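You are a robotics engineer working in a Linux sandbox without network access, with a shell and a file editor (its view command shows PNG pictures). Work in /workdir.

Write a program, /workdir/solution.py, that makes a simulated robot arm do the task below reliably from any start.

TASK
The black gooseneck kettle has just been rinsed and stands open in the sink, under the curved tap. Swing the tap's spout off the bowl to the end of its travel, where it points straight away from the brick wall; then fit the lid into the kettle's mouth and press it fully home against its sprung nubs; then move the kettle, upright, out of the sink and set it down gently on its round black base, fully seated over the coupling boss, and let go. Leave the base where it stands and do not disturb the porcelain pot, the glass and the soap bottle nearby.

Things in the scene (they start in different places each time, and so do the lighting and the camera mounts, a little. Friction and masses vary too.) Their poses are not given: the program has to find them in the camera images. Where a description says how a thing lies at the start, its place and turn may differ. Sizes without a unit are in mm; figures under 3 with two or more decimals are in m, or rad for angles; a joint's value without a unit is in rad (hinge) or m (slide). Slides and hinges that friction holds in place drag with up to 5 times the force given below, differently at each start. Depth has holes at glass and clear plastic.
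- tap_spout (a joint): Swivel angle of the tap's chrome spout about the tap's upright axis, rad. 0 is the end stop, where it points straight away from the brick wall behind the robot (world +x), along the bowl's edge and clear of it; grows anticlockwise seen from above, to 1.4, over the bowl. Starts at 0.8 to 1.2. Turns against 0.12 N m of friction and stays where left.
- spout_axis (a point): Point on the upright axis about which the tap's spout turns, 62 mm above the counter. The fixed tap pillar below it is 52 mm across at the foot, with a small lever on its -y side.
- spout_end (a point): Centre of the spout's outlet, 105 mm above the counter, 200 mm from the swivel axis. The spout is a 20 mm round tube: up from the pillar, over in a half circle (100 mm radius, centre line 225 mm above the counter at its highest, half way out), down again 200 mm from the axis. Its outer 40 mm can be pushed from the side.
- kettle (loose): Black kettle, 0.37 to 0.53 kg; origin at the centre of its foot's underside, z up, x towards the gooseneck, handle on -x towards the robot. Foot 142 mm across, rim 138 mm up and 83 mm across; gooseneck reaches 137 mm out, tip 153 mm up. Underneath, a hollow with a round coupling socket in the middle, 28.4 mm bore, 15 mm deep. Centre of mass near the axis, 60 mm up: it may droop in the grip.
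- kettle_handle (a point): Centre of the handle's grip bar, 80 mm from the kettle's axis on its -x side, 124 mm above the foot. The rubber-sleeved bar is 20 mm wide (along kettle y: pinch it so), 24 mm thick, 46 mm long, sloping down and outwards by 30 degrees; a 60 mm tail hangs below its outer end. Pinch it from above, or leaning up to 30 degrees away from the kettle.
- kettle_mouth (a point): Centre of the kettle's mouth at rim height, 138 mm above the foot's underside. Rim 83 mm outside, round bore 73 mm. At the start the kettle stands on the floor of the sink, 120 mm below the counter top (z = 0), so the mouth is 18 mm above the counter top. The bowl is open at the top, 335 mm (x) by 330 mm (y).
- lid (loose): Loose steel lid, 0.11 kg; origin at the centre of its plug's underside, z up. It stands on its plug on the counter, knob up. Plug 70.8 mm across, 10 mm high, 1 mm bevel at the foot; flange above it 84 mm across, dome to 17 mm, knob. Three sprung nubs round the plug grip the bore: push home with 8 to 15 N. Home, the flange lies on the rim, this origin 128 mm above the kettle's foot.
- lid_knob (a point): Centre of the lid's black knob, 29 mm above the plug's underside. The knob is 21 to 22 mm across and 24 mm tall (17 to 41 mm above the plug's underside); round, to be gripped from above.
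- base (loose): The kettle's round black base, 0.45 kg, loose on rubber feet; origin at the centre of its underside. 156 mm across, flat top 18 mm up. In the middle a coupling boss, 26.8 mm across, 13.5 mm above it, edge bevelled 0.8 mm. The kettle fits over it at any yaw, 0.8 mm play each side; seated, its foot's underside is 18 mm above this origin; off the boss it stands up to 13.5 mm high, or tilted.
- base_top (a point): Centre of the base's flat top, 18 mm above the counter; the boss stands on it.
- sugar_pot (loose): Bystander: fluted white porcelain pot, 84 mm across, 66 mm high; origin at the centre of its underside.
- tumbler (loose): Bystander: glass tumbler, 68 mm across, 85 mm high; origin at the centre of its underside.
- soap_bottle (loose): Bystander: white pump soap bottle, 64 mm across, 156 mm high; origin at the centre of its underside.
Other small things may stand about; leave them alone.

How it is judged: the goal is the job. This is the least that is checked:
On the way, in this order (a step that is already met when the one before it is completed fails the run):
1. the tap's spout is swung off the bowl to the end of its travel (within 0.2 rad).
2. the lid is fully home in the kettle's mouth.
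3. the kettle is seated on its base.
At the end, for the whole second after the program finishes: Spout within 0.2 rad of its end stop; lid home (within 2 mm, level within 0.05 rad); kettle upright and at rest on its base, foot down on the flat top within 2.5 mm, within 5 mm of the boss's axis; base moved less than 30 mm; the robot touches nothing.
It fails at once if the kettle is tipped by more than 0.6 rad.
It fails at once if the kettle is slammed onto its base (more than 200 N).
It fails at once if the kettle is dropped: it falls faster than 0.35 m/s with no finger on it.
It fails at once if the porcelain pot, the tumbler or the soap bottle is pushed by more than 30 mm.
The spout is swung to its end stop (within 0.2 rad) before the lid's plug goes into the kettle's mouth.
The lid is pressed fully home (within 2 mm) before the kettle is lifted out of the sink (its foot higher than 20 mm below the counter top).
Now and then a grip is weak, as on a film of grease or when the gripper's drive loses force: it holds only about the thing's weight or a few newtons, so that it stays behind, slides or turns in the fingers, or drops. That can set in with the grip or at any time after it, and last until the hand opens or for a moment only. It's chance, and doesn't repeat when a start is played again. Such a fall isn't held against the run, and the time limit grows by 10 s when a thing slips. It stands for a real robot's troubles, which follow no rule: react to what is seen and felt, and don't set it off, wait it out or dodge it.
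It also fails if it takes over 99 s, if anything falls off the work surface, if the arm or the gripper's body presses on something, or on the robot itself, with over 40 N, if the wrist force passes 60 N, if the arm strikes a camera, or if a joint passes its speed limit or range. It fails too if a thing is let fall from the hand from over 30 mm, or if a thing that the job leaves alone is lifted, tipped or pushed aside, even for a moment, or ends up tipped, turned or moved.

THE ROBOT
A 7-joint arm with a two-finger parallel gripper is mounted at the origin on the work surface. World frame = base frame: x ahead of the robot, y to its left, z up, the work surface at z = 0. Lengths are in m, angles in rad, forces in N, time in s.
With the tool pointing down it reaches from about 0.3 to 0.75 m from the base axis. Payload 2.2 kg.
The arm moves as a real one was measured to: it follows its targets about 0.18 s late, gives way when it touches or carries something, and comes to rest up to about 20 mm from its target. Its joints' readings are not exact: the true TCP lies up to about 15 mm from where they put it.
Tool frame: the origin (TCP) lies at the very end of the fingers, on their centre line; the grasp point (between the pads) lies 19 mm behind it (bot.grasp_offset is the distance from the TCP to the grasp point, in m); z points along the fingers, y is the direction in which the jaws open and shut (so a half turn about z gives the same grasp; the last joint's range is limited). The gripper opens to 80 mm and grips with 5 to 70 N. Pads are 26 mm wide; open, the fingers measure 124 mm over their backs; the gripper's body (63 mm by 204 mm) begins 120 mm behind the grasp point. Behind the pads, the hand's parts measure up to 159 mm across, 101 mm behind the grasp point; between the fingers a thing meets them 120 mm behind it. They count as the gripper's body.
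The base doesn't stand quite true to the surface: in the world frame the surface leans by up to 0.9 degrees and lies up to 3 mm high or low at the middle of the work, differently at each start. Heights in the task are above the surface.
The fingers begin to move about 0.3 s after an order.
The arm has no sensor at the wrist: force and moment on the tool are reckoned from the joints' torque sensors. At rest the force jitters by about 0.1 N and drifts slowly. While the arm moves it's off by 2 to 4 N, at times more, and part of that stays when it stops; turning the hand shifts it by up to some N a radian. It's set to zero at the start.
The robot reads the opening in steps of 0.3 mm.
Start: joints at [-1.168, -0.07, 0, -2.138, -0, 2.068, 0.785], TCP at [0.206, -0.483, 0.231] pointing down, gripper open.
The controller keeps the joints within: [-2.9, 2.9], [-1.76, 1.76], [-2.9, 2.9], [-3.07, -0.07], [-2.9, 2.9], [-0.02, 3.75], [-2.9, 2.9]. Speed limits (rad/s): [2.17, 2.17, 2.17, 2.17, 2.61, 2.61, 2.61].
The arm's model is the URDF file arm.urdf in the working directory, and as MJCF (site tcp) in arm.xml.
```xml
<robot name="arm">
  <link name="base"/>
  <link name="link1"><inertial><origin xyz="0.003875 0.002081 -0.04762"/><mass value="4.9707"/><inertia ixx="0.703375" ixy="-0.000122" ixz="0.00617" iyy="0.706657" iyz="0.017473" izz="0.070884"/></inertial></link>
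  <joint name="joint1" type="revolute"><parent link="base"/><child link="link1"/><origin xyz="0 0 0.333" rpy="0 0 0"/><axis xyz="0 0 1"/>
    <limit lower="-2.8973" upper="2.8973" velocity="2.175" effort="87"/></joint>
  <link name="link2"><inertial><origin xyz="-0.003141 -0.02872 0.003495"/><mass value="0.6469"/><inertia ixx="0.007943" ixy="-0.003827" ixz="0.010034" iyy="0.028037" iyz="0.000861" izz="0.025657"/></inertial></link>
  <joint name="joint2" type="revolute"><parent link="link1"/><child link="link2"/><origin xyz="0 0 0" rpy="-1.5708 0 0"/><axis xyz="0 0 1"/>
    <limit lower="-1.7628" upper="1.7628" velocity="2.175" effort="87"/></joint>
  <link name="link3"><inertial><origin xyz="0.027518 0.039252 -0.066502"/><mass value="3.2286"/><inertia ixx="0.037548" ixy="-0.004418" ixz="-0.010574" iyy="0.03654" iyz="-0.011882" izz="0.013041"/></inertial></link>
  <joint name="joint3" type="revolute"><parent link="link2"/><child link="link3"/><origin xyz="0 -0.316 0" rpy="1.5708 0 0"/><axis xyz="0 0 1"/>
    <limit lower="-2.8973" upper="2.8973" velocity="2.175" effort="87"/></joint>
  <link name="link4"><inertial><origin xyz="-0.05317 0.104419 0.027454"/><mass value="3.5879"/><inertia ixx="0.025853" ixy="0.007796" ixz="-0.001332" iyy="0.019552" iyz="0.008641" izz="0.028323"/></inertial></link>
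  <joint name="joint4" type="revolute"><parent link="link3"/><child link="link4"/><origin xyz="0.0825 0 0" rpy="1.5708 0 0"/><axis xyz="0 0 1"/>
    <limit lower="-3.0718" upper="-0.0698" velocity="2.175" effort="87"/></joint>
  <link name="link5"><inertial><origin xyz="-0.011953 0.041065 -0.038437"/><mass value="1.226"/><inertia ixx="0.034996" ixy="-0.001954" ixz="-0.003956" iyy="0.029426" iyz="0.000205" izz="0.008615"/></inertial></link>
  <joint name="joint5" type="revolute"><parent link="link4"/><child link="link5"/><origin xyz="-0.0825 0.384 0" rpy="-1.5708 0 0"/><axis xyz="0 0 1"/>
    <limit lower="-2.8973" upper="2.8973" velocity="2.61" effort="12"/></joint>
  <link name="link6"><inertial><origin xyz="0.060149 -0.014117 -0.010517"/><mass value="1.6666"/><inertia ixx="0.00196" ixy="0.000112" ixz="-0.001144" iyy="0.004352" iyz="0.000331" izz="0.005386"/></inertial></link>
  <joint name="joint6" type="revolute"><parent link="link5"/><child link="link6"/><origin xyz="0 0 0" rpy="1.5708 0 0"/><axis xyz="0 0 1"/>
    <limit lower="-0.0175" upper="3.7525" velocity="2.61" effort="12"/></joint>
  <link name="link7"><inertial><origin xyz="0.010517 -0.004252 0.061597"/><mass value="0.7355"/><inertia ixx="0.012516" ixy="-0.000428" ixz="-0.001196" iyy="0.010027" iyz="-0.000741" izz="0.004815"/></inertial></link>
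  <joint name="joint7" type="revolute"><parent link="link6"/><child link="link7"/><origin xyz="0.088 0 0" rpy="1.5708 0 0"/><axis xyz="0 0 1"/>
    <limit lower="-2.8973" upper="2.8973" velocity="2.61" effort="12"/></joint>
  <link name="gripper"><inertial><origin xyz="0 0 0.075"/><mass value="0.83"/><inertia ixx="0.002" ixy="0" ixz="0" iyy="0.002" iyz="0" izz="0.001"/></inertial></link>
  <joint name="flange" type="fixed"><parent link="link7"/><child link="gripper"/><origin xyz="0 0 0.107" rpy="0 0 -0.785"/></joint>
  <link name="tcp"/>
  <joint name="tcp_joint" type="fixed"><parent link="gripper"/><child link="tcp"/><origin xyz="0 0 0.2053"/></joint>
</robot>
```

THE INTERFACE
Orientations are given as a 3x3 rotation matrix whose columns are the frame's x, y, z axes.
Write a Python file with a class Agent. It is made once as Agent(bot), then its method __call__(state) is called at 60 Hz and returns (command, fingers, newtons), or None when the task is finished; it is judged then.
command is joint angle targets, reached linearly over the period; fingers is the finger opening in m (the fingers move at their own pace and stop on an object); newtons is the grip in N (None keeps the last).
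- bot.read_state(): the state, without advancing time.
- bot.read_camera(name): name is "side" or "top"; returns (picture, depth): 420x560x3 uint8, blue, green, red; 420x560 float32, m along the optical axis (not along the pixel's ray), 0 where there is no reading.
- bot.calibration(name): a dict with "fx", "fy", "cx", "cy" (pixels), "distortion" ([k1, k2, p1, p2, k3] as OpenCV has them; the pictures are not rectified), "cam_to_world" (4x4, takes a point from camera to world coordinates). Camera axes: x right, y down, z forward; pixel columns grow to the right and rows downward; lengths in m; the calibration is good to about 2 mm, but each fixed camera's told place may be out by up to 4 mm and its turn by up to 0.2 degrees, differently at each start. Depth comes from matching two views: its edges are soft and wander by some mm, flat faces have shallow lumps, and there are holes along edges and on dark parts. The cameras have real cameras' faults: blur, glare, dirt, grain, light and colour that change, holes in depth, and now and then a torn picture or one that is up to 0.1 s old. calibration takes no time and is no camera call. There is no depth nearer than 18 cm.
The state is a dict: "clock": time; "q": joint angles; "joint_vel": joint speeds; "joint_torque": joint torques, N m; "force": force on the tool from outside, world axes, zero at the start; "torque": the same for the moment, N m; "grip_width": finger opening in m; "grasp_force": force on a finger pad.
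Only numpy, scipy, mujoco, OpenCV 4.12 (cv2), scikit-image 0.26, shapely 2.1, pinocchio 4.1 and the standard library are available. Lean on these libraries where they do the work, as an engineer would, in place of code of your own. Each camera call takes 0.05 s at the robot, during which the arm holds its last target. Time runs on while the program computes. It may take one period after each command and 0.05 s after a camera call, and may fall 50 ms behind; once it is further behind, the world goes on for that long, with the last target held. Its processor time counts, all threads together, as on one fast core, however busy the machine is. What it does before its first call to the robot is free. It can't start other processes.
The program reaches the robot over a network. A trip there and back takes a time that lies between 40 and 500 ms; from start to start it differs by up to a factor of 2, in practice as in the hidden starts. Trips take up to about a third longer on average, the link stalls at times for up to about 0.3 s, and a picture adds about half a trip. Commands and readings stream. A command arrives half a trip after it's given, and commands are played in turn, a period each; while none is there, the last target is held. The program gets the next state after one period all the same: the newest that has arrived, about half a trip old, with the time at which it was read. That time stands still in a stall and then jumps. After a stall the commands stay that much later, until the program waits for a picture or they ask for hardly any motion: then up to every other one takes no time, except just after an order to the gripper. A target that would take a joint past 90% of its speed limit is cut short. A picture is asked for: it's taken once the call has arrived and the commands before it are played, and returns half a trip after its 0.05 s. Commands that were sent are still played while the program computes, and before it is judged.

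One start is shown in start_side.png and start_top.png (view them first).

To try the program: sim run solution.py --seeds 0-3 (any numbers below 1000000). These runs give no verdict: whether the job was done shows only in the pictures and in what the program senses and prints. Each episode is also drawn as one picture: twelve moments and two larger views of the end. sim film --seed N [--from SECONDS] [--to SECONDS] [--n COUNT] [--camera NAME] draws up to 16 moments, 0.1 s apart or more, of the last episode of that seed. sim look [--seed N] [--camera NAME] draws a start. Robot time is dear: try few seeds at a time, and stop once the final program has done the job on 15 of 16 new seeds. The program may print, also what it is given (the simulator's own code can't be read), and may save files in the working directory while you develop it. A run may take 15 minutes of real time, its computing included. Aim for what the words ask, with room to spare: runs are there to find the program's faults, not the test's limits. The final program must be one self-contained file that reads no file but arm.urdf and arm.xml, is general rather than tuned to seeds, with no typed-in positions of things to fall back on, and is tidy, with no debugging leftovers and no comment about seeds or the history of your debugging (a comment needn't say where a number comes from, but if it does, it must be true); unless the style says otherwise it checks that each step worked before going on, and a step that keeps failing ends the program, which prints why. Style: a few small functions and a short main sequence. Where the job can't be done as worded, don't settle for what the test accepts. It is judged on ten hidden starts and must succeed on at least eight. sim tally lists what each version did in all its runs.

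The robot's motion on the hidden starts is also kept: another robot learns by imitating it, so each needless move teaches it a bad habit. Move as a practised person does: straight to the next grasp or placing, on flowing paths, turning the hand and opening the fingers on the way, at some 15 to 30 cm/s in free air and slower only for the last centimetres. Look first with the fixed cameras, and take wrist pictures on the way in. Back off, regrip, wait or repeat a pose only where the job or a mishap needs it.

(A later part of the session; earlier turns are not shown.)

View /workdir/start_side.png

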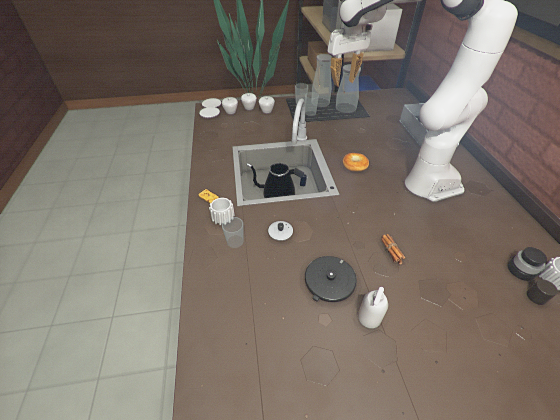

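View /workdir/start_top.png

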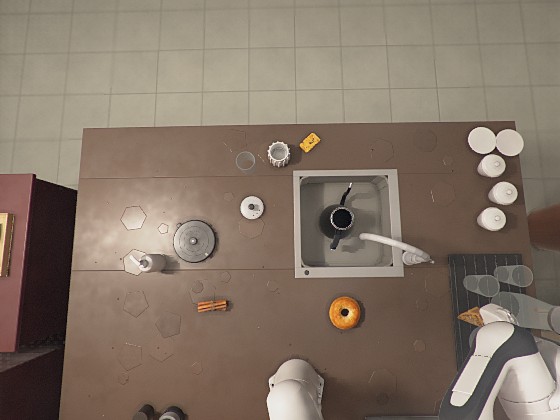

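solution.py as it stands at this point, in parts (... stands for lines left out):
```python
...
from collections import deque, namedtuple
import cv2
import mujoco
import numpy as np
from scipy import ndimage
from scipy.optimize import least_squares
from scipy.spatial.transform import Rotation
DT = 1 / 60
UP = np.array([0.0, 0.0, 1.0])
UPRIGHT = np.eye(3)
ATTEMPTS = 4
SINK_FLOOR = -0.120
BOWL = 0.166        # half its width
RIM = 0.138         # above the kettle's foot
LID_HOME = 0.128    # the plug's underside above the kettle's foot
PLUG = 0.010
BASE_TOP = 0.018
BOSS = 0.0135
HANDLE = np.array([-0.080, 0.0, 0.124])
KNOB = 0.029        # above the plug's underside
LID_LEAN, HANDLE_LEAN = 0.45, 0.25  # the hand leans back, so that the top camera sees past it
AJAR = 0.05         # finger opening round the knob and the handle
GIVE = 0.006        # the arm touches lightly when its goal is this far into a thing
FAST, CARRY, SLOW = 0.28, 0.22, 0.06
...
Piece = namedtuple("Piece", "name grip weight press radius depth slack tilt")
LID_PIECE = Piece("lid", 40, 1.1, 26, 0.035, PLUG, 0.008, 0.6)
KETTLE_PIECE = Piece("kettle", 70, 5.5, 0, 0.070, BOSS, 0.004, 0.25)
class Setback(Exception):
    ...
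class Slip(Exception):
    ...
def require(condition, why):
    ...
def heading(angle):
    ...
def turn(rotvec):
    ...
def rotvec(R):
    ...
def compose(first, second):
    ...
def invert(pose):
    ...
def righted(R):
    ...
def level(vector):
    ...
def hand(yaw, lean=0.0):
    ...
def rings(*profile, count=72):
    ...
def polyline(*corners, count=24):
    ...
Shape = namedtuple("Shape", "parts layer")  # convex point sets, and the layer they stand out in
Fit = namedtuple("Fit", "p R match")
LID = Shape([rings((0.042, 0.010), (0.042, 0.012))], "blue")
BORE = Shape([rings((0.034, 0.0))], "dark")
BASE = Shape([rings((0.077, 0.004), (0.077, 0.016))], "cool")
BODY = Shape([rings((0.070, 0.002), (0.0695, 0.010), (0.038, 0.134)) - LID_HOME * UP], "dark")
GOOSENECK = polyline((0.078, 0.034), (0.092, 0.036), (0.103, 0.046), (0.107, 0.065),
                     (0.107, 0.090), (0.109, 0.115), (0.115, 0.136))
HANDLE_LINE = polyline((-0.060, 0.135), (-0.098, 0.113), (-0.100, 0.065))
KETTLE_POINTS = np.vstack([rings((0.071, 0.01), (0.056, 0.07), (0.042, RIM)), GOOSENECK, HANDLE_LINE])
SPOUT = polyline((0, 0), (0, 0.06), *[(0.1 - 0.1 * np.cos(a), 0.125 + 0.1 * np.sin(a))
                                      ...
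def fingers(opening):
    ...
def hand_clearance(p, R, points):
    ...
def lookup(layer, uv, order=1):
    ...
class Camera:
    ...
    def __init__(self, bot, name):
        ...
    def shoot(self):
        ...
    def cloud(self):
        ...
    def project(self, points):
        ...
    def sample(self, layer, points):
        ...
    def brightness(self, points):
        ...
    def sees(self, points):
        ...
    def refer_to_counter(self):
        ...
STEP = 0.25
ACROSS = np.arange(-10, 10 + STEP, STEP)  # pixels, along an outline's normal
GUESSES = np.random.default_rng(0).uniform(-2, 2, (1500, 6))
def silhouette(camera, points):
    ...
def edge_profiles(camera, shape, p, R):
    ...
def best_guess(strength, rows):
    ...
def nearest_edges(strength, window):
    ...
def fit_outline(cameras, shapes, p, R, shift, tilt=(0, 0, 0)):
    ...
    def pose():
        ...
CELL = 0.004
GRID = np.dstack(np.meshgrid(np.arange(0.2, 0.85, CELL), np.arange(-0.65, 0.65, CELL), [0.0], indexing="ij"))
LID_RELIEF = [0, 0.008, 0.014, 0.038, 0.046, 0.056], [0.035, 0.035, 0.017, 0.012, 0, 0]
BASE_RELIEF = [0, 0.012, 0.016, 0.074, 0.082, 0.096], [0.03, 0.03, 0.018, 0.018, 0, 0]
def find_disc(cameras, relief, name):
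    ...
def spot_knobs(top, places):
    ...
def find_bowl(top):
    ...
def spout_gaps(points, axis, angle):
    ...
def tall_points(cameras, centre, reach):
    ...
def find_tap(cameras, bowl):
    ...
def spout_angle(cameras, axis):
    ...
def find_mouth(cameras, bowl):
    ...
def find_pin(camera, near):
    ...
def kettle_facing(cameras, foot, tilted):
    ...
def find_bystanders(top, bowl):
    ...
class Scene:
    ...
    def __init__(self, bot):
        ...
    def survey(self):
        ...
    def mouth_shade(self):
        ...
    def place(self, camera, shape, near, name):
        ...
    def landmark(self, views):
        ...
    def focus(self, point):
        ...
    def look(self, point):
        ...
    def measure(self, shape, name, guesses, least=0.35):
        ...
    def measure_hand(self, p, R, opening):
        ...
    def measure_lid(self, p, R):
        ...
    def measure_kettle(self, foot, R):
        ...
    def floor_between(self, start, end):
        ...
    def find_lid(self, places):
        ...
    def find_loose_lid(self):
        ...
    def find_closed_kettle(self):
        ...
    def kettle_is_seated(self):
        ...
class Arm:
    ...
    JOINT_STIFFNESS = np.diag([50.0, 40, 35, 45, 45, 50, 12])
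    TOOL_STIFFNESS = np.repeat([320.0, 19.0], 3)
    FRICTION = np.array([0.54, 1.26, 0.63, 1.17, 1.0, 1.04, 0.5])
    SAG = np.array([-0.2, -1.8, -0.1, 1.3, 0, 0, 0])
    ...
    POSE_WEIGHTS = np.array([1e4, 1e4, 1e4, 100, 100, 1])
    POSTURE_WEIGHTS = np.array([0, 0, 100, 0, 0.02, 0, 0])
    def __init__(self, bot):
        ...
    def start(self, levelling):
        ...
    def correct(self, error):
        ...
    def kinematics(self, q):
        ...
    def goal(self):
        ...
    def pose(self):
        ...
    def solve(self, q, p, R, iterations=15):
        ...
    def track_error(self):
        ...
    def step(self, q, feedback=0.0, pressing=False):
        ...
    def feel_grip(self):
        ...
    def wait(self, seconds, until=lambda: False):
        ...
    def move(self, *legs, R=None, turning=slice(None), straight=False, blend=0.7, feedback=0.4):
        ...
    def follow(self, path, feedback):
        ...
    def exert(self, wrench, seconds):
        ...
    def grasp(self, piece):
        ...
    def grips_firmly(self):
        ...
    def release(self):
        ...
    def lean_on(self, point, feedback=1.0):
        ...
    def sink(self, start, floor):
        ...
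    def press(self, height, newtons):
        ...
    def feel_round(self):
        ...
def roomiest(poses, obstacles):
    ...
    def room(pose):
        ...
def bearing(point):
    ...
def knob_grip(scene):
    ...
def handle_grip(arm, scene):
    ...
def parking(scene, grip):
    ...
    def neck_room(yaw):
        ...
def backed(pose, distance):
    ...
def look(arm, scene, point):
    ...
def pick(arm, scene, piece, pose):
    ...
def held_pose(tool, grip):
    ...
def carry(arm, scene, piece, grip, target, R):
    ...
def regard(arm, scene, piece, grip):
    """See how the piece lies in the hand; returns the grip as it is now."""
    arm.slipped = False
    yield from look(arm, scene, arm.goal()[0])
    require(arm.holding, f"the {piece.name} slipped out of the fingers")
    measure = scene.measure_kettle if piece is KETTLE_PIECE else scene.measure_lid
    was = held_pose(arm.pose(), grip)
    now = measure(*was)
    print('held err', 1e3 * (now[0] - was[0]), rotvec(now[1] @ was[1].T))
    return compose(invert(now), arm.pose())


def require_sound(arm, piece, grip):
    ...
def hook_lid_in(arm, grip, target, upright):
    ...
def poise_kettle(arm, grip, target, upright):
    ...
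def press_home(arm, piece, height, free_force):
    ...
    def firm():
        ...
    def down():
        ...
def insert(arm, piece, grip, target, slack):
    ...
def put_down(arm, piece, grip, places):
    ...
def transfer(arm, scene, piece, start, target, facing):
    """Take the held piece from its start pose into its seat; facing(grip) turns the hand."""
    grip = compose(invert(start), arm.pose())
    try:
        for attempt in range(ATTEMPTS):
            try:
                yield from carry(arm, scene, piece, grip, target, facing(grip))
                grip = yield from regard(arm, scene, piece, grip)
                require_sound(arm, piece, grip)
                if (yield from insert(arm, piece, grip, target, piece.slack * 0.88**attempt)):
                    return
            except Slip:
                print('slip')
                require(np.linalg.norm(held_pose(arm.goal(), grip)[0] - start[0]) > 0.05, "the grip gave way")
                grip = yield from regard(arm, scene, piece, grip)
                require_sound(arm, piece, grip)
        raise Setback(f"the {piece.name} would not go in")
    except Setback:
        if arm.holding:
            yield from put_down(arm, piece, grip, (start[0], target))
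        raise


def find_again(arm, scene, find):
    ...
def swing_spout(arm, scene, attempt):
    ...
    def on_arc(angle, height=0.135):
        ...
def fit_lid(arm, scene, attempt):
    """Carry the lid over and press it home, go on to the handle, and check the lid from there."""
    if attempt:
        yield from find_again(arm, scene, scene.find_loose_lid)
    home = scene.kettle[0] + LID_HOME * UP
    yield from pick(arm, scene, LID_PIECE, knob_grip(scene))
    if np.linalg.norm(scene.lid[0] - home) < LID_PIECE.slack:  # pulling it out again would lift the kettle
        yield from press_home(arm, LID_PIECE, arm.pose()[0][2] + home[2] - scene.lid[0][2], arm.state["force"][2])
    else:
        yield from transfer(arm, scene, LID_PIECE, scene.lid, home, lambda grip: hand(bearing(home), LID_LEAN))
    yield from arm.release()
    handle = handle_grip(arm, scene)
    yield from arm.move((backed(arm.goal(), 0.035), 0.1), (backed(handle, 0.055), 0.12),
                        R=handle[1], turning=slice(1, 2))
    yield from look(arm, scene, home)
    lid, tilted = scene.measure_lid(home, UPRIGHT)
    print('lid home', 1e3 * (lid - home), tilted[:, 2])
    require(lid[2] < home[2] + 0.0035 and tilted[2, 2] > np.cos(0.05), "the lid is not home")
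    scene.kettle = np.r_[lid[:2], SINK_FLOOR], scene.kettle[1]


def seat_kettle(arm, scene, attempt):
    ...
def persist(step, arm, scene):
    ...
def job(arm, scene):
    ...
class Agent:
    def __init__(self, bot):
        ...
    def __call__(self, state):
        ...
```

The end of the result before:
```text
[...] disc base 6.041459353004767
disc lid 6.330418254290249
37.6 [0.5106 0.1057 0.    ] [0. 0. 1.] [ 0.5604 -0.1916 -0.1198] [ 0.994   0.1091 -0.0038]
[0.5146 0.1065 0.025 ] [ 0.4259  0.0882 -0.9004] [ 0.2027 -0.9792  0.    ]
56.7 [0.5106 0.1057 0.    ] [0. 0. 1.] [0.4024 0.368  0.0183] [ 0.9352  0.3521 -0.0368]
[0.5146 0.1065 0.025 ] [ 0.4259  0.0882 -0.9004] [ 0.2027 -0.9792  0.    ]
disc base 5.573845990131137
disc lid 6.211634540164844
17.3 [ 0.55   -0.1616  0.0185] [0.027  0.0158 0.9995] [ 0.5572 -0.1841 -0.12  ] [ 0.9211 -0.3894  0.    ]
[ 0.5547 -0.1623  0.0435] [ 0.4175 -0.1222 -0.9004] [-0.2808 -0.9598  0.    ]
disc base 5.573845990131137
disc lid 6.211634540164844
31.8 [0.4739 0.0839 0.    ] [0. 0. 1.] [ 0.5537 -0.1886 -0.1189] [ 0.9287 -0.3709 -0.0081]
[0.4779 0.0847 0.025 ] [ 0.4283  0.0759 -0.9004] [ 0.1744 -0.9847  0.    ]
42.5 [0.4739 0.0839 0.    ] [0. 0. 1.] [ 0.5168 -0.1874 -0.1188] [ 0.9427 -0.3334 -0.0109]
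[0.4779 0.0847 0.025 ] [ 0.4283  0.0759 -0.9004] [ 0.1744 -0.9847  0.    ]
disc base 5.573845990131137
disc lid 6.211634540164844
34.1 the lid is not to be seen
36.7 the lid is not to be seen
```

```bash
cd /workdir && python - <<'EOF'
s=open('solution.py').read()
def rep(a,b):
    global s
    assert s.count(a)==1,a
    s=s.replace(a,b)
rep('''    if np.linalg.norm(scene.lid[0] - home) < LID_PIECE.slack:  # pulling it out again would lift the kettle
        yield from press_home(arm, LID_PIECE, arm.pose()[0][2] + home[2] - scene.lid[0][2], arm.state["force"][2])
''','''    short, tilted = home - scene.lid[0], scene.lid[1]
    if np.linalg.norm(short) < LID_PIECE.slack and tilted[2, 2] > np.cos(0.1):  # pulling it out would lift the kettle
        yield from press_home(arm, LID_PIECE, arm.pose()[0][2] + short[2], arm.state["force"][2])
''')
open('solution.py','w').write(s)
EOF
python dev/dry.py "[0]" | tail -2
mk(){ (cat solution.py dev/wrap.py; echo "FAULTS=$2"; cat dev/faults.py) > dev/f$1.py; }
mk 2 "[('lid',lambda d:np.hypot(*d[:2])>0.12,'open',0.25,True),('kettle',lambda d:np.hypot(*d[:2])>0.3,11,99,False)]"
sim run dev/f2.py --seeds 26 | tee -a dev/runs.txt
```

```text
travel [3.58 4.17 0.   4.18 2.06 3.89 4.7 ] 22.580665497821194 
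min [-1.17 -0.7  -0.   -2.98 -0.45  1.92 -0.71] max [ 0.92  0.78  0.   -1.14  0.94  3.44  1.79] T 26.499444444444446 tap clear [0.0397 0.0397 0.0432 0.0447]
seed 26: ran (54.89 s, 1.52 s of it while the program computed)
  peaks (forces smoothed over 0.04 s; joint_speed as a share of its limit): {'wrist_N': 27.76, 'joint_speed': 0.5}
  printed:
    [0.0] disc base 6.041
    [0.0] disc lid 6.33
    [8.4] spout 0.02
    [12.2] FAULT lid ('open', 0.25, True) [ 0.55  -0.009  0.082]
    [13.3] slip
    [13.5] fit_lid: the lid slipped out of the fingers
    [28.8] slip
    [29.1] held err [-3.242 -5.759  8.201] [-0.084 -0.17  -0.   ]
    [30.7] held err [ 0.323 -0.984  0.026] [-0.022 -0.024  0.   ]
    [32.4] fit_lid: the lid has turned in the fingers
    [37.2] pressed -2.693 26.519
    [39.7] lid home [ 1.158  0.349 -1.409] [0.007 0.016 1.   ]
    [45.1] FAULT kettle (11, 99, False) [0.412 0.088 0.175]
    [45.4] slip
    [45.6] held err [-126.194  -27.46   -19.299] [-0.195  0.895  0.02 ]
    [50.8] seat_kettle: the grip on the kettle is weak
    [52.7] final [-0.857 -0.953 -0.517] 0.656
    [52.7] Done: spout at its stop, lid home, kettle seated.
    log 1799224549_16597
seed 26 drawn, picture: /workdir/pics/film_57_26.png
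1 run
```

```bash
cd /workdir && sim film --seed 26 --from 15 --to 53 --n 16 --camera side; python dev/show.py 16597 20 53 >/dev/null
```

View /tmp/a.png

View /workdir/pics/film_57_26.png

```text
picture: /workdir/pics/part_5_26.png
```

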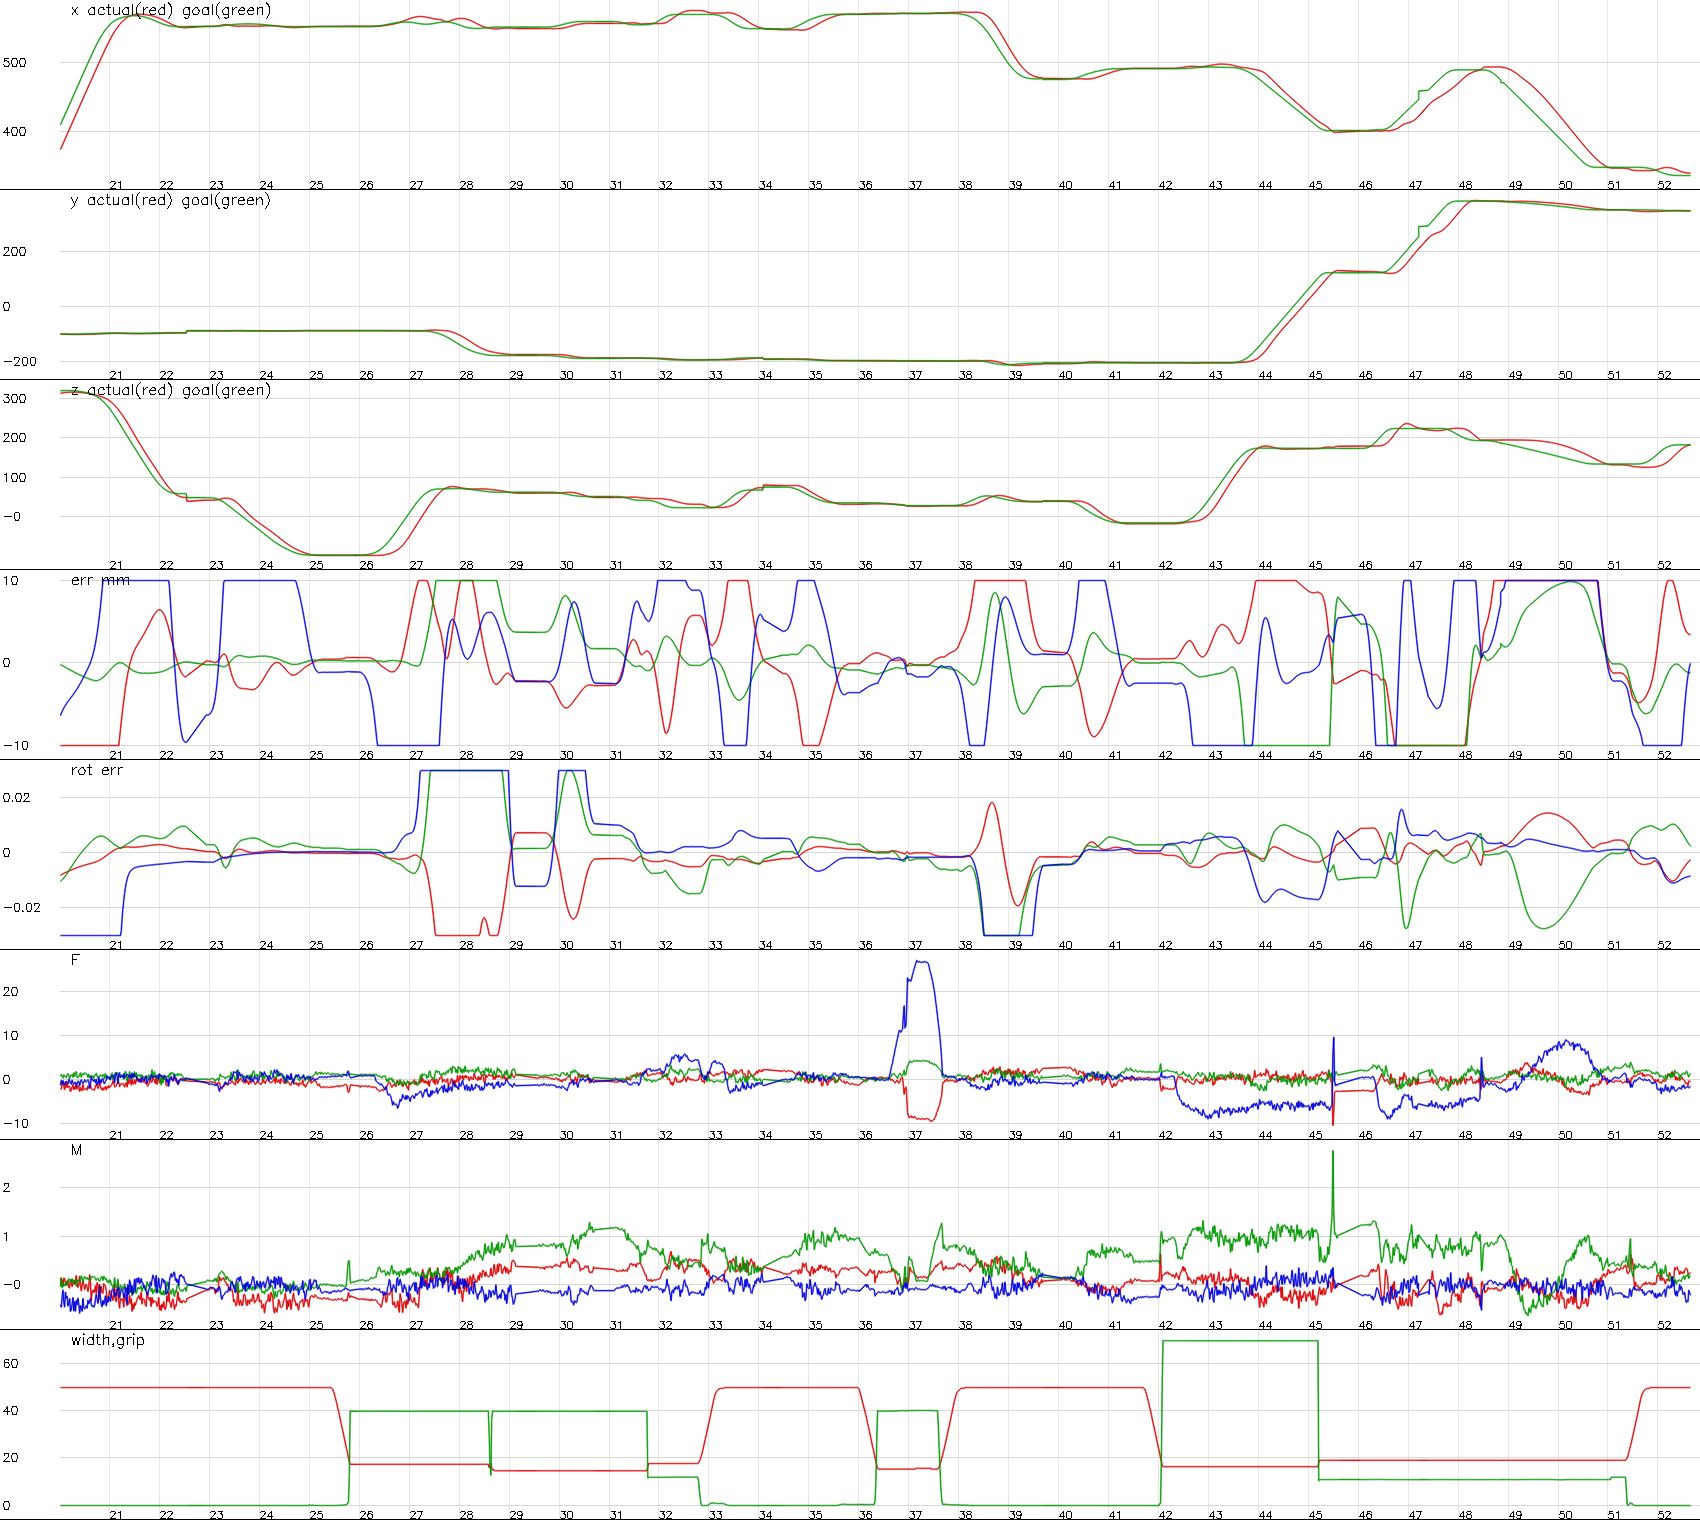

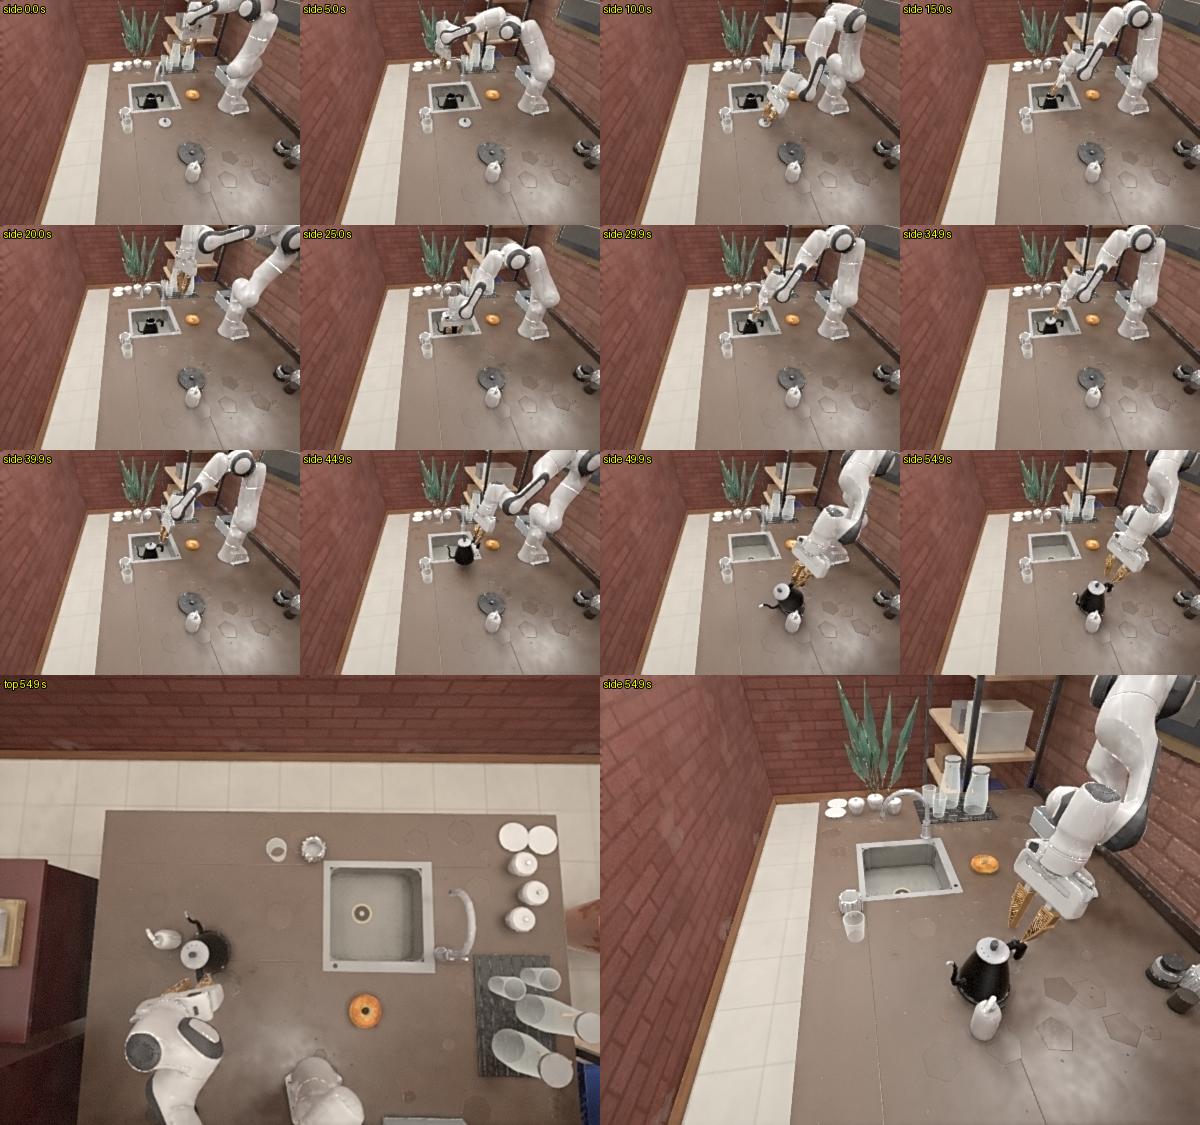

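```bash
cd /workdir && cp solution.py dev/v21_debug.py && python - <<'EOF'
import re
s=open('solution.py').read()
def rep(a,b):
    global s
    assert s.count(a)==1,a
    s=s.replace(a,b)
rep("                print('slip')\n","                print(f\"The grip on the {piece.name} gave way.\")\n")
rep('''    was = held_pose(arm.pose(), grip)
    now = measure(*was)
    print('held err', 1e3 * (now[0] - was[0]), rotvec(now[1] @ was[1].T))
    return compose(invert(now), arm.pose())
''','''    return compose(invert(measure(*held_pose(arm.pose(), grip))), arm.pose())
''')
s=re.sub(r"(?m)^ *print\('.*\n","",s)
rep('''                require(np.linalg.norm(held_pose(arm.goal(), grip)[0] - start[0]) > 0.05, "the grip gave way")
''','''                moved = np.linalg.norm(held_pose(arm.goal(), grip)[0] - start[0])
                require(moved > 0.05, f"the {piece.name} slipped as it was lifted")
''')
open('solution.py','w').write(s)
EOF
grep -n "print" solution.py; awk 'length>118' solution.py; python -m pyflakes solution.py 2>&1 | head; wc -l solution.py; sed -n 375,500p solution.py
```

```bash
cd /workdir && sed -n 665,980p solution.py
```

```text
858:                print(f"The grip on the {piece.name} gave way.")
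947:            print(f"{step.__name__}: {why}")
956:    print("Done: spout at its stop, lid home, kettle seated.")
969:            print(f"Stopped: {why}.")
970 solution.py
        for line, beside in ((GOOSENECK, 0.010), (HANDLE_LINE, 0.017)):
            points = foot + line @ turns.transpose(0, 2, 1)
            aside = np.cross(np.gradient(points, axis=1), points - camera.origin)
            aside *= beside / np.linalg.norm(aside, axis=2, keepdims=True)
            flanks = (camera.brightness(points + aside) + camera.brightness(points - aside)) / 2
            score += (np.clip(flanks - camera.brightness(points), -0.6, 0.6) * camera.sees(points)).mean(1)
    return turns[ndimage.gaussian_filter1d(score, 2).argmax()]


def find_bystanders(top, bowl):
    """Points on what stands on the counter; glass shows as a hole in the depth."""
    cloud = top.cloud()[::2, ::2].reshape(-1, 3).astype(float)
    holes = cv2.morphologyEx(np.isnan(top.depth).astype("f4"), cv2.MORPH_OPEN, np.ones((4, 4)))
    glass = GRID[top.sample(holes, GRID + 0.045 * UP) > 0.5] + 0.085 * UP
    points = np.vstack([cloud[(cloud[:, 2] > 0.045) & (cloud[:, 2] < 0.2)], glass])
    reach = np.hypot(points[:, 0], points[:, 1])
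    return points[(reach > 0.2) & (reach < 0.9) & (abs(points - bowl)[:, :2] > 0.18).any(1)]


class Scene:
    """What the two cameras know. The top camera sets the frame; the side camera is tied to it."""

    def __init__(self, bot):
        self.cameras = self.top, self.side = Camera(bot, "top"), Camera(bot, "side")

    def survey(self):
        for camera in self.cameras:
            camera.shoot()
        self.levelling = np.mean([camera.refer_to_counter() for camera in self.cameras], 0)
        self.side_origin, self.landmarks = self.side.origin, []
        self.bowl = find_bowl(self.top)
        self.tap, self.spout = find_tap(self.cameras, self.bowl)
        self.bystanders = find_bystanders(self.top, self.bowl)
        base, lid = find_disc(self.cameras, BASE_RELIEF, "base"), find_disc(self.cameras, LID_RELIEF, "lid")
        mouth = find_mouth(self.cameras, self.bowl)
        self.lid = self.landmark([self.place(c, LID, lid, "lid") for c in self.cameras]), UPRIGHT
        foot = self.landmark([self.place(c, BORE, mouth, "kettle") for c in self.cameras]) - RIM * UP
        self.seat = self.landmark([find_pin(c, fit_outline([c], [BASE], base, UPRIGHT, [0.006, 0.006, 0]).p)
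                                   for c in self.cameras]) - BOSS * UP
        self.focus(foot)
        self.kettle = foot, kettle_facing(self.cameras, foot, UPRIGHT)
        self.open_shade = self.mouth_shade()

    def mouth_shade(self):
        return np.median(self.top.brightness(self.kettle[0] + rings((0.024, RIM))))

    def place(self, camera, shape, near, name):
        fit = fit_outline([camera], [shape], near, UPRIGHT, [0.007, 0.007, 0])
        require(fit.match > 0.3, f"the {name} is not to be seen")
        return fit.p

    def landmark(self, views):
        self.landmarks.append(views)
        return views[0]

    def focus(self, point):
        """Shift the side camera so that it agrees with the top one about the landmarks near a point."""
        top, side = np.array(self.landmarks).transpose(1, 0, 2)
        weights = 1 / (((top - point)[:, :2] ** 2).sum(1) + 0.07**2)
        self.side.origin = self.side_origin + np.average(top - side, 0, weights)

    def look(self, point):
        self.focus(point)
        for camera in self.cameras:
            camera.shoot()

    def measure(self, shape, name, guesses, least=0.35):
        """Fit from one (p, R, shift, tilt) guess after another, until one matches well."""
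        fits = []
        for p, R, shift, tilt in guesses:
            fits.append(fit_outline(self.cameras, [shape], p, R, [shift] * 3, [tilt, tilt, 0]))
            if fits[-1].match > 0.55:
                break
        best = max(fits, key=lambda fit: fit.match)
        require(best.match > least, f"the {name} is not to be seen")
        return best.p, best.R

    def measure_hand(self, p, R, opening):
        return self.measure(fingers(opening), "hand", [(p, R, 0.008, 0)], least=0.2)[0]

    def measure_lid(self, p, R):
        return self.measure(LID, "lid", [(p, R, 0.006, 0.02), (p, R, 0.008, 0.15)])

    def measure_kettle(self, foot, R):
        """The pose of the kettle with its lid on; it may have drooped about its handle."""
        droops = [R @ turn([0, droop, 0]) for droop in (0, 0.2, 0.4, 0.6, 0.8, 1.0)]
        lid = self.measure(LID, "kettle", [(foot + R @ HANDLE + D @ (LID_HOME * UP - HANDLE), D, 0.009, 0.06)
                                           for D in droops])
        fit = fit_outline(self.cameras, [LID, BODY], *lid, [0.001] * 3, [0.04, 0.04, 0])
        return fit.p - LID_HOME * fit.R[:, 2], fit.R

    def floor_between(self, start, end):
        """Points on the counter, the sink's floor and the base, near the way from start to end."""
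        way = sum(np.linalg.norm(level(GRID - point), axis=2) for point in (start, end))
        places = GRID[way < np.linalg.norm(level(end - start)) + 0.4]
        places[abs(places - self.bowl).max(1) < BOWL, 2] = SINK_FLOOR
        places[np.linalg.norm(places - self.seat, axis=1) < 0.08, 2] = BASE_TOP + BOSS / 2
        return places

    def find_lid(self, places):
        return self.measure(LID, "lid", [(p, UPRIGHT, 0.007, 0.12) for p in spot_knobs(self.top, places)], least=0.45)

    def find_loose_lid(self):
        """On the kettle if its mouth is covered, or else wherever it may have fallen."""
        mouth = self.kettle[0] + RIM * UP
        if self.mouth_shade() > self.open_shade + 0.7:
            self.lid = self.find_lid(mouth + rings(*[(radius, -PLUG / 2) for radius in np.arange(0, 0.04, CELL)]))
        else:
            self.lid = self.find_lid(self.floor_between(self.lid[0], mouth))
            self.kettle = self.place(self.top, BORE, mouth, "kettle") - RIM * UP, self.kettle[1]

    def find_closed_kettle(self):
        lid, tilted = self.find_lid(self.floor_between(self.kettle[0], self.seat) + LID_HOME * UP)
        foot, tilted = self.measure_kettle(lid - LID_HOME * tilted[:, 2], tilted)
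        self.kettle = foot, kettle_facing(self.cameras, foot, tilted)

    def kettle_is_seated(self):
        """Off the boss, the lid would be 13 mm or more aside or too high."""
        home = self.seat + LID_HOME * UP
        fit = fit_outline(self.cameras, [LID], home, UPRIGHT, [0.006] * 3)
        return fit.match > 0.35 and (abs(fit.p - home) < [0.008, 0.008, 0.004]).all()


# ---------------------------------------------------------------- the arm

class Arm:
```

```text


# ---------------------------------------------------------------- choosing grips

def roomiest(poses, obstacles):
    """The first of the tool poses that leaves the hand room and does not fold the arm up."""
    def room(pose):
        p, R = pose
        return min(hand_clearance(p, R, obstacles), np.linalg.norm((p - 0.36 * R[:, 2])[:2]) - 0.27, 0.04)

    return max(poses, key=room)


def bearing(point):
    return np.arctan2(point[1], point[0])


def knob_grip(scene):
    """In the arm's own plane, leaning back as far as there is room; down in the sink, at any yaw that fits."""
    knob = scene.lid[0] + KNOB * scene.lid[1][:, 2]
    yaws, obstacles = [bearing(knob)], np.vstack([scene.bystanders, scene.tap + SPOUT])
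    if knob[2] < 0:
        yaws = np.pi / 4 * np.array([0, 1, -1, 2, -2])
        brink = GRID[abs(abs(GRID - scene.bowl).max(-1) - BOWL - 0.015) < 0.015][::5]
        obstacles = np.vstack([obstacles, brink, scene.kettle[0] + KETTLE_POINTS @ scene.kettle[1].T])
    return roomiest([(knob + 0.009 * lean * heading(yaw) - 0.004 * UP, hand(yaw, lean))
                     for yaw in yaws for lean in np.linspace(LID_LEAN, 0, 10)], obstacles)


def handle_grip(arm, scene):
    """Leaning back as far as the tap allows, also while the kettle is lifted."""
    foot, standing = scene.kettle
    tap = np.vstack([scene.tap + SPOUT - rise * UP for rise in np.arange(0, 0.2, 0.02)])
    turns = [standing @ hand(0, lean) for lean in np.linspace(HANDLE_LEAN, 0, 6)]
    return roomiest([(foot + standing @ HANDLE + arm.bot.grasp_offset * R[:, 2], R) for R in turns],
                    np.vstack([tap, scene.bystanders]))


def parking(scene, grip):
    """The tool orientation that stands the kettle on its base, with the gooseneck clear of the bystanders."""
    def neck_room(yaw):
        neck = scene.seat + np.outer([0.08, 0.11, 0.137], heading(yaw))
        return min(np.linalg.norm((scene.bystanders[:, None] - neck)[..., :2], axis=2).min(initial=1.0), 0.035)

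    yaws = sorted(np.arange(-0.7, 1.6, 0.05), key=lambda yaw: abs(yaw - bearing(scene.seat) / 2))
    rooms = [neck_room(yaw) for yaw in yaws]
    return roomiest([compose((scene.seat, turn(yaw * UP)), grip)
                     for yaw, room in zip(yaws, rooms) if room == max(rooms)], scene.bystanders)[1]


def backed(pose, distance):
    return pose[0] - distance * pose[1][:, 2]


# ---------------------------------------------------------------- shared moves

def look(arm, scene, point):
    yield from arm.wait(0.1)
    yield from arm.wait(1.0, until=lambda: abs(arm.state["joint_vel"]).max() < 0.03)
    scene.look(point)
    arm.state = arm.bot.read_state()


def pick(arm, scene, piece, pose):
    """Come to just behind the grasp if not there yet, find the fingers in the pictures, go in and grasp."""
    (p, R), behind = arm.goal(), backed(pose, max(0.05, 0.06 - pose[0][2]))
    if np.linalg.norm(level(behind - p)) > 0.03 or np.linalg.norm(rotvec(R @ pose[1].T)) > 0.3:
        height = max(p[2], behind[2])
        yield from arm.move((np.r_[p[:2], height], 0.15), (np.r_[behind[:2], height], FAST), (behind, 0.2),
                            R=pose[1], turning=slice(1, 2))
        yield from look(arm, scene, pose[0])
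    p, R = arm.pose()
    arm.correct(scene.measure_hand(p, R, arm.state["grip_width"]) - p)
    yield from arm.move((backed(pose, 0.025), 0.1), (pose[0], SLOW),
                        R=pose[1], turning=slice(1), blend=0.5, feedback=1.0)
    yield from arm.grasp(piece)


def held_pose(tool, grip):
    """Where the piece is; `grip` is the tool's pose in the piece's frame."""
    return compose(tool, invert(grip))


def carry(arm, scene, piece, grip, target, R):
    """Up, over whatever is in the way, and down to just short of the target."""
    start, origin = arm.goal()[0], held_pose(arm.goal(), grip)[0]
    way, seat = level(target - origin), target + R @ grip[1].T @ grip[0]
    gaps = np.linalg.norm(level(scene.bystanders[:, None] - origin - np.outer(np.linspace(0, 1, 20), way)), axis=2)
    passed = scene.bystanders[(gaps.min(1) < piece.radius + 0.035) & (gaps.argmin(1) % 19 > 0)]
    ahead = way / max(np.linalg.norm(way), 0.15)
    hover = seat + (piece.depth + 0.02) * UP - 0.025 * ahead * (len(passed) == 0)
    cruise = max(start[2], hover[2] + 0.02 * np.linalg.norm(ahead),
                 seat[2] - target[2] + passed[:, 2].max(initial=-1) + 0.03)
    yield from arm.exert(piece.weight * np.r_[UP, np.cross(origin - start, UP)], 0.1)
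    yield from arm.move((np.r_[start[:2], min(start[2] + 0.012, cruise)], SLOW), (np.r_[start[:2], cruise], 0.18),
                        (np.r_[(hover + 1.6 * (hover - seat))[:2], cruise], CARRY), (hover, 0.12),
                        R=R, turning=slice(2, 4), straight=piece is KETTLE_PIECE)


def regard(arm, scene, piece, grip):
    """See how the piece lies in the hand; returns the grip as it is now."""
    arm.slipped = False
    yield from look(arm, scene, arm.goal()[0])
    require(arm.holding, f"the {piece.name} slipped out of the fingers")
    measure = scene.measure_kettle if piece is KETTLE_PIECE else scene.measure_lid
    return compose(invert(measure(*held_pose(arm.pose(), grip))), arm.pose())


def require_sound(arm, piece, grip):
    require(arm.grips_firmly(), f"the grip on the {piece.name} is weak")
    require(held_pose(arm.pose(), grip)[1][2, 2] > np.cos(piece.tilt), f"the {piece.name} has turned in the fingers")


def hook_lid_in(arm, grip, target, upright):
    """Tip the lid and dip its far edge into the mouth, then slide it against that side and level it."""
    far = heading(bearing(target))
    mouth, tipped = target + PLUG * UP, turn(0.12 * np.cross(UP, far)) @ upright
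    dip, R = compose((mouth - 0.003 * far, tipped), grip)
    yield from arm.move((dip + 0.011 * UP, SLOW), (dip - 0.002 * UP, 0.025),
                        R=R, turning=slice(1), blend=0.5, feedback=1.0)
    inside, R = compose((mouth + 0.0005 * far - 0.005 * UP, upright), grip)
    yield from arm.move((dip + 0.0035 * far - 0.003 * UP, 0.02), (inside, 0.008),
                        R=R, turning=slice(1, 2), blend=0.3, feedback=0)


def poise_kettle(arm, grip, target, upright):
    """Bring the kettle upright to just over the boss."""
    top, R = compose((target + BOSS * UP, upright), grip)
    yield from arm.move((top + 0.011 * UP, SLOW), (top + 0.004 * UP, 0.03),
                        R=R, turning=slice(1), blend=0.5, feedback=1.0)


def press_home(arm, piece, height, free_force):
    """Press until the force is met; returns whether the tool has then come down to the height."""
    def firm():
        return arm.state["force"][2] > free_force + 0.75 * piece.press

    def down():
        return arm.pose()[0][2] < height + 0.004

    for _ in range(ATTEMPTS):
        yield from arm.press(min(height, arm.pose()[0][2] + 0.002) - 0.001, piece.press)
        yield from arm.wait(0.2)
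        yield from arm.wait(0.6, until=lambda: firm() and down())
        if firm():
            return down()
    raise Setback(f"the {piece.name} meets nothing firm")


def insert(arm, piece, grip, target, slack):
    """Right the piece, lower it into its seat and press it home; returns whether it is home."""
    upright, free_force = righted(held_pose(arm.pose(), grip)[1]), arm.state["force"][2]
    home = compose((target, upright), grip)[0][2]
    yield from (poise_kettle if piece is KETTLE_PIECE else hook_lid_in)(arm, grip, target, upright)
    if not (yield from arm.sink(arm.goal()[0], home + slack)) and (yield from arm.feel_round()):
        yield from arm.sink(arm.pose()[0] - GIVE / 2 * UP, home + slack)
    if arm.slipped and arm.pose()[0][2] > home + slack:
        raise Slip
    return (yield from press_home(arm, piece, home, free_force))


def put_down(arm, piece, grip, places):
    """Stand the piece on the nearer place: its lowest edge first, then upright in a loosened grip."""
    arm.holding = arm.slipped = False
    p = arm.goal()[0]
    origin, tilted = held_pose(arm.goal(), grip)
    place = min(places, key=lambda place: np.linalg.norm(place - origin))
    righting = righted(tilted) @ tilted.T
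    edge = piece.radius * heading(bearing(tilted[:, 2]))
    standing = place + righting @ (p - origin)
    touching = place + edge + p - (origin + righting.T @ edge)
    far = np.linalg.norm(level(standing - p)) > 0.1
    height = max(p[2], touching[2] + far * (max(-place[2], 0) + 0.03))
    yield from arm.move((np.r_[p[:2], height], 0.15), (np.r_[touching[:2], height], CARRY),
                        (np.r_[touching[:2], min(height, touching[2] + 0.02)], 0.15), (touching, SLOW),
                        straight=True, blend=0.4)
    if np.linalg.norm(standing - touching) > 0.005:
        arm.grip = 12
        yield from arm.move((standing, 0.08), blend=0.4)


def transfer(arm, scene, piece, start, target, facing):
    """Take the held piece from its start pose into its seat; facing(grip) turns the hand."""
    grip = compose(invert(start), arm.pose())
    try:
        for attempt in range(ATTEMPTS):
            try:
                yield from carry(arm, scene, piece, grip, target, facing(grip))
                grip = yield from regard(arm, scene, piece, grip)
                require_sound(arm, piece, grip)
                if (yield from insert(arm, piece, grip, target, piece.slack * 0.88**attempt)):
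                    return
            except Slip:
                print(f"The grip on the {piece.name} gave way.")
                moved = np.linalg.norm(held_pose(arm.goal(), grip)[0] - start[0])
                require(moved > 0.05, f"the {piece.name} slipped as it was lifted")
                grip = yield from regard(arm, scene, piece, grip)
                require_sound(arm, piece, grip)
        raise Setback(f"the {piece.name} would not go in")
    except Setback:
        if arm.holding:
            yield from put_down(arm, piece, grip, (start[0], target))
        raise


def find_again(arm, scene, find):
    """After a setback: let go and look for the piece, drawing the arm in if that is what hides it."""
    yield from arm.release()
    yield from arm.move((backed(arm.goal(), 0.05), 0.12), blend=0.5)
    p = arm.goal()[0]
    yield from look(arm, scene, p)
    try:
        find()
    except Setback:
        drawn_in = 0.33 * heading(bearing(p)) + 0.3 * UP
        yield from arm.move((np.r_[p[:2], max(p[2], 0.2)], FAST), (drawn_in, FAST),
                            R=hand(bearing(p)), turning=slice(1, 2))
        yield from look(arm, scene, p)
        find()


# ---------------------------------------------------------------- the job

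def swing_spout(arm, scene, attempt):
    """Push the spout round to its stop, go on to the lid, and check the spout from there."""
    def on_arc(angle, height=0.135):
        return scene.tap + 0.19 * heading(angle) + height * UP

    arm.opening = 0.0
    approach = [(on_arc(scene.spout + 0.75, 0.18), FAST), (on_arc(scene.spout + 0.3), 0.2)]
    sweep = [(on_arc(angle), 0.15) for angle in np.linspace(scene.spout + 0.15, 0.25, 6)]
    yield from arm.move(*approach, *sweep, (on_arc(0.03), SLOW),
                        R=hand(0.4), turning=slice(2), straight=True, blend=0.6, feedback=0)
    arm.opening, grip = AJAR, knob_grip(scene)
    above = backed(grip, 0.045)
    yield from arm.move((on_arc(0.35, 0.14), 0.2), (turn(-0.1 * UP) @ above + 0.04 * UP, FAST), (above, 0.15),
                        R=grip[1], turning=slice(1, 3))
    yield from look(arm, scene, scene.lid[0])
    scene.spout = spout_angle(scene.cameras, scene.tap)
    require(scene.spout < 0.1, "the spout is not at its end stop")


def fit_lid(arm, scene, attempt):
    """Carry the lid over and press it home, go on to the handle, and check the lid from there."""
    if attempt:
        yield from find_again(arm, scene, scene.find_loose_lid)
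    home = scene.kettle[0] + LID_HOME * UP
    yield from pick(arm, scene, LID_PIECE, knob_grip(scene))
    short, tilted = home - scene.lid[0], scene.lid[1]
    if np.linalg.norm(short) < LID_PIECE.slack and tilted[2, 2] > np.cos(0.1):  # pulling it out would lift the kettle
        yield from press_home(arm, LID_PIECE, arm.pose()[0][2] + short[2], arm.state["force"][2])
    else:
        yield from transfer(arm, scene, LID_PIECE, scene.lid, home, lambda grip: hand(bearing(home), LID_LEAN))
    yield from arm.release()
    handle = handle_grip(arm, scene)
    yield from arm.move((backed(arm.goal(), 0.035), 0.1), (backed(handle, 0.055), 0.12),
                        R=handle[1], turning=slice(1, 2))
    yield from look(arm, scene, home)
    lid, tilted = scene.measure_lid(home, UPRIGHT)
    require(lid[2] < home[2] + 0.0035 and tilted[2, 2] > np.cos(0.05), "the lid is not home")
    scene.kettle = np.r_[lid[:2], SINK_FLOOR], scene.kettle[1]


def seat_kettle(arm, scene, attempt):
    """Carry the kettle to its base, seat it, draw back, and check it."""
    if attempt:
        yield from find_again(arm, scene, scene.find_closed_kettle)
        if scene.kettle_is_seated():
            return
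    yield from pick(arm, scene, KETTLE_PIECE, handle_grip(arm, scene))
    yield from transfer(arm, scene, KETTLE_PIECE, scene.kettle, scene.seat, lambda grip: parking(scene, grip))
    yield from arm.release()
    yield from arm.move((backed(arm.goal(), 0.04), 0.1), (backed(arm.goal(), 0.045) + 0.03 * UP, 0.15))
    yield from look(arm, scene, scene.seat)
    require(scene.kettle_is_seated(), "the kettle is not seated")


def persist(step, arm, scene):
    for attempt in range(ATTEMPTS):
        try:
            return (yield from step(arm, scene, attempt))
        except Setback as why:
            print(f"{step.__name__}: {why}")
    raise Setback(f"{step.__name__} failed {ATTEMPTS} times")


def job(arm, scene):
    scene.survey()
    arm.start(scene.levelling)
    for step in (swing_spout, fit_lid, seat_kettle):
        yield from persist(step, arm, scene)
    print("Done: spout at its stop, lid home, kettle seated.")


class Agent:
    def __init__(self, bot):
        self.arm = Arm(bot)
        self.commands = job(self.arm, Scene(bot))

    def __call__(self, state):
        self.arm.state = state
        try:
            return next(self.commands, None)
        except Setback as why:
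            print(f"Stopped: {why}.")
            return None
```

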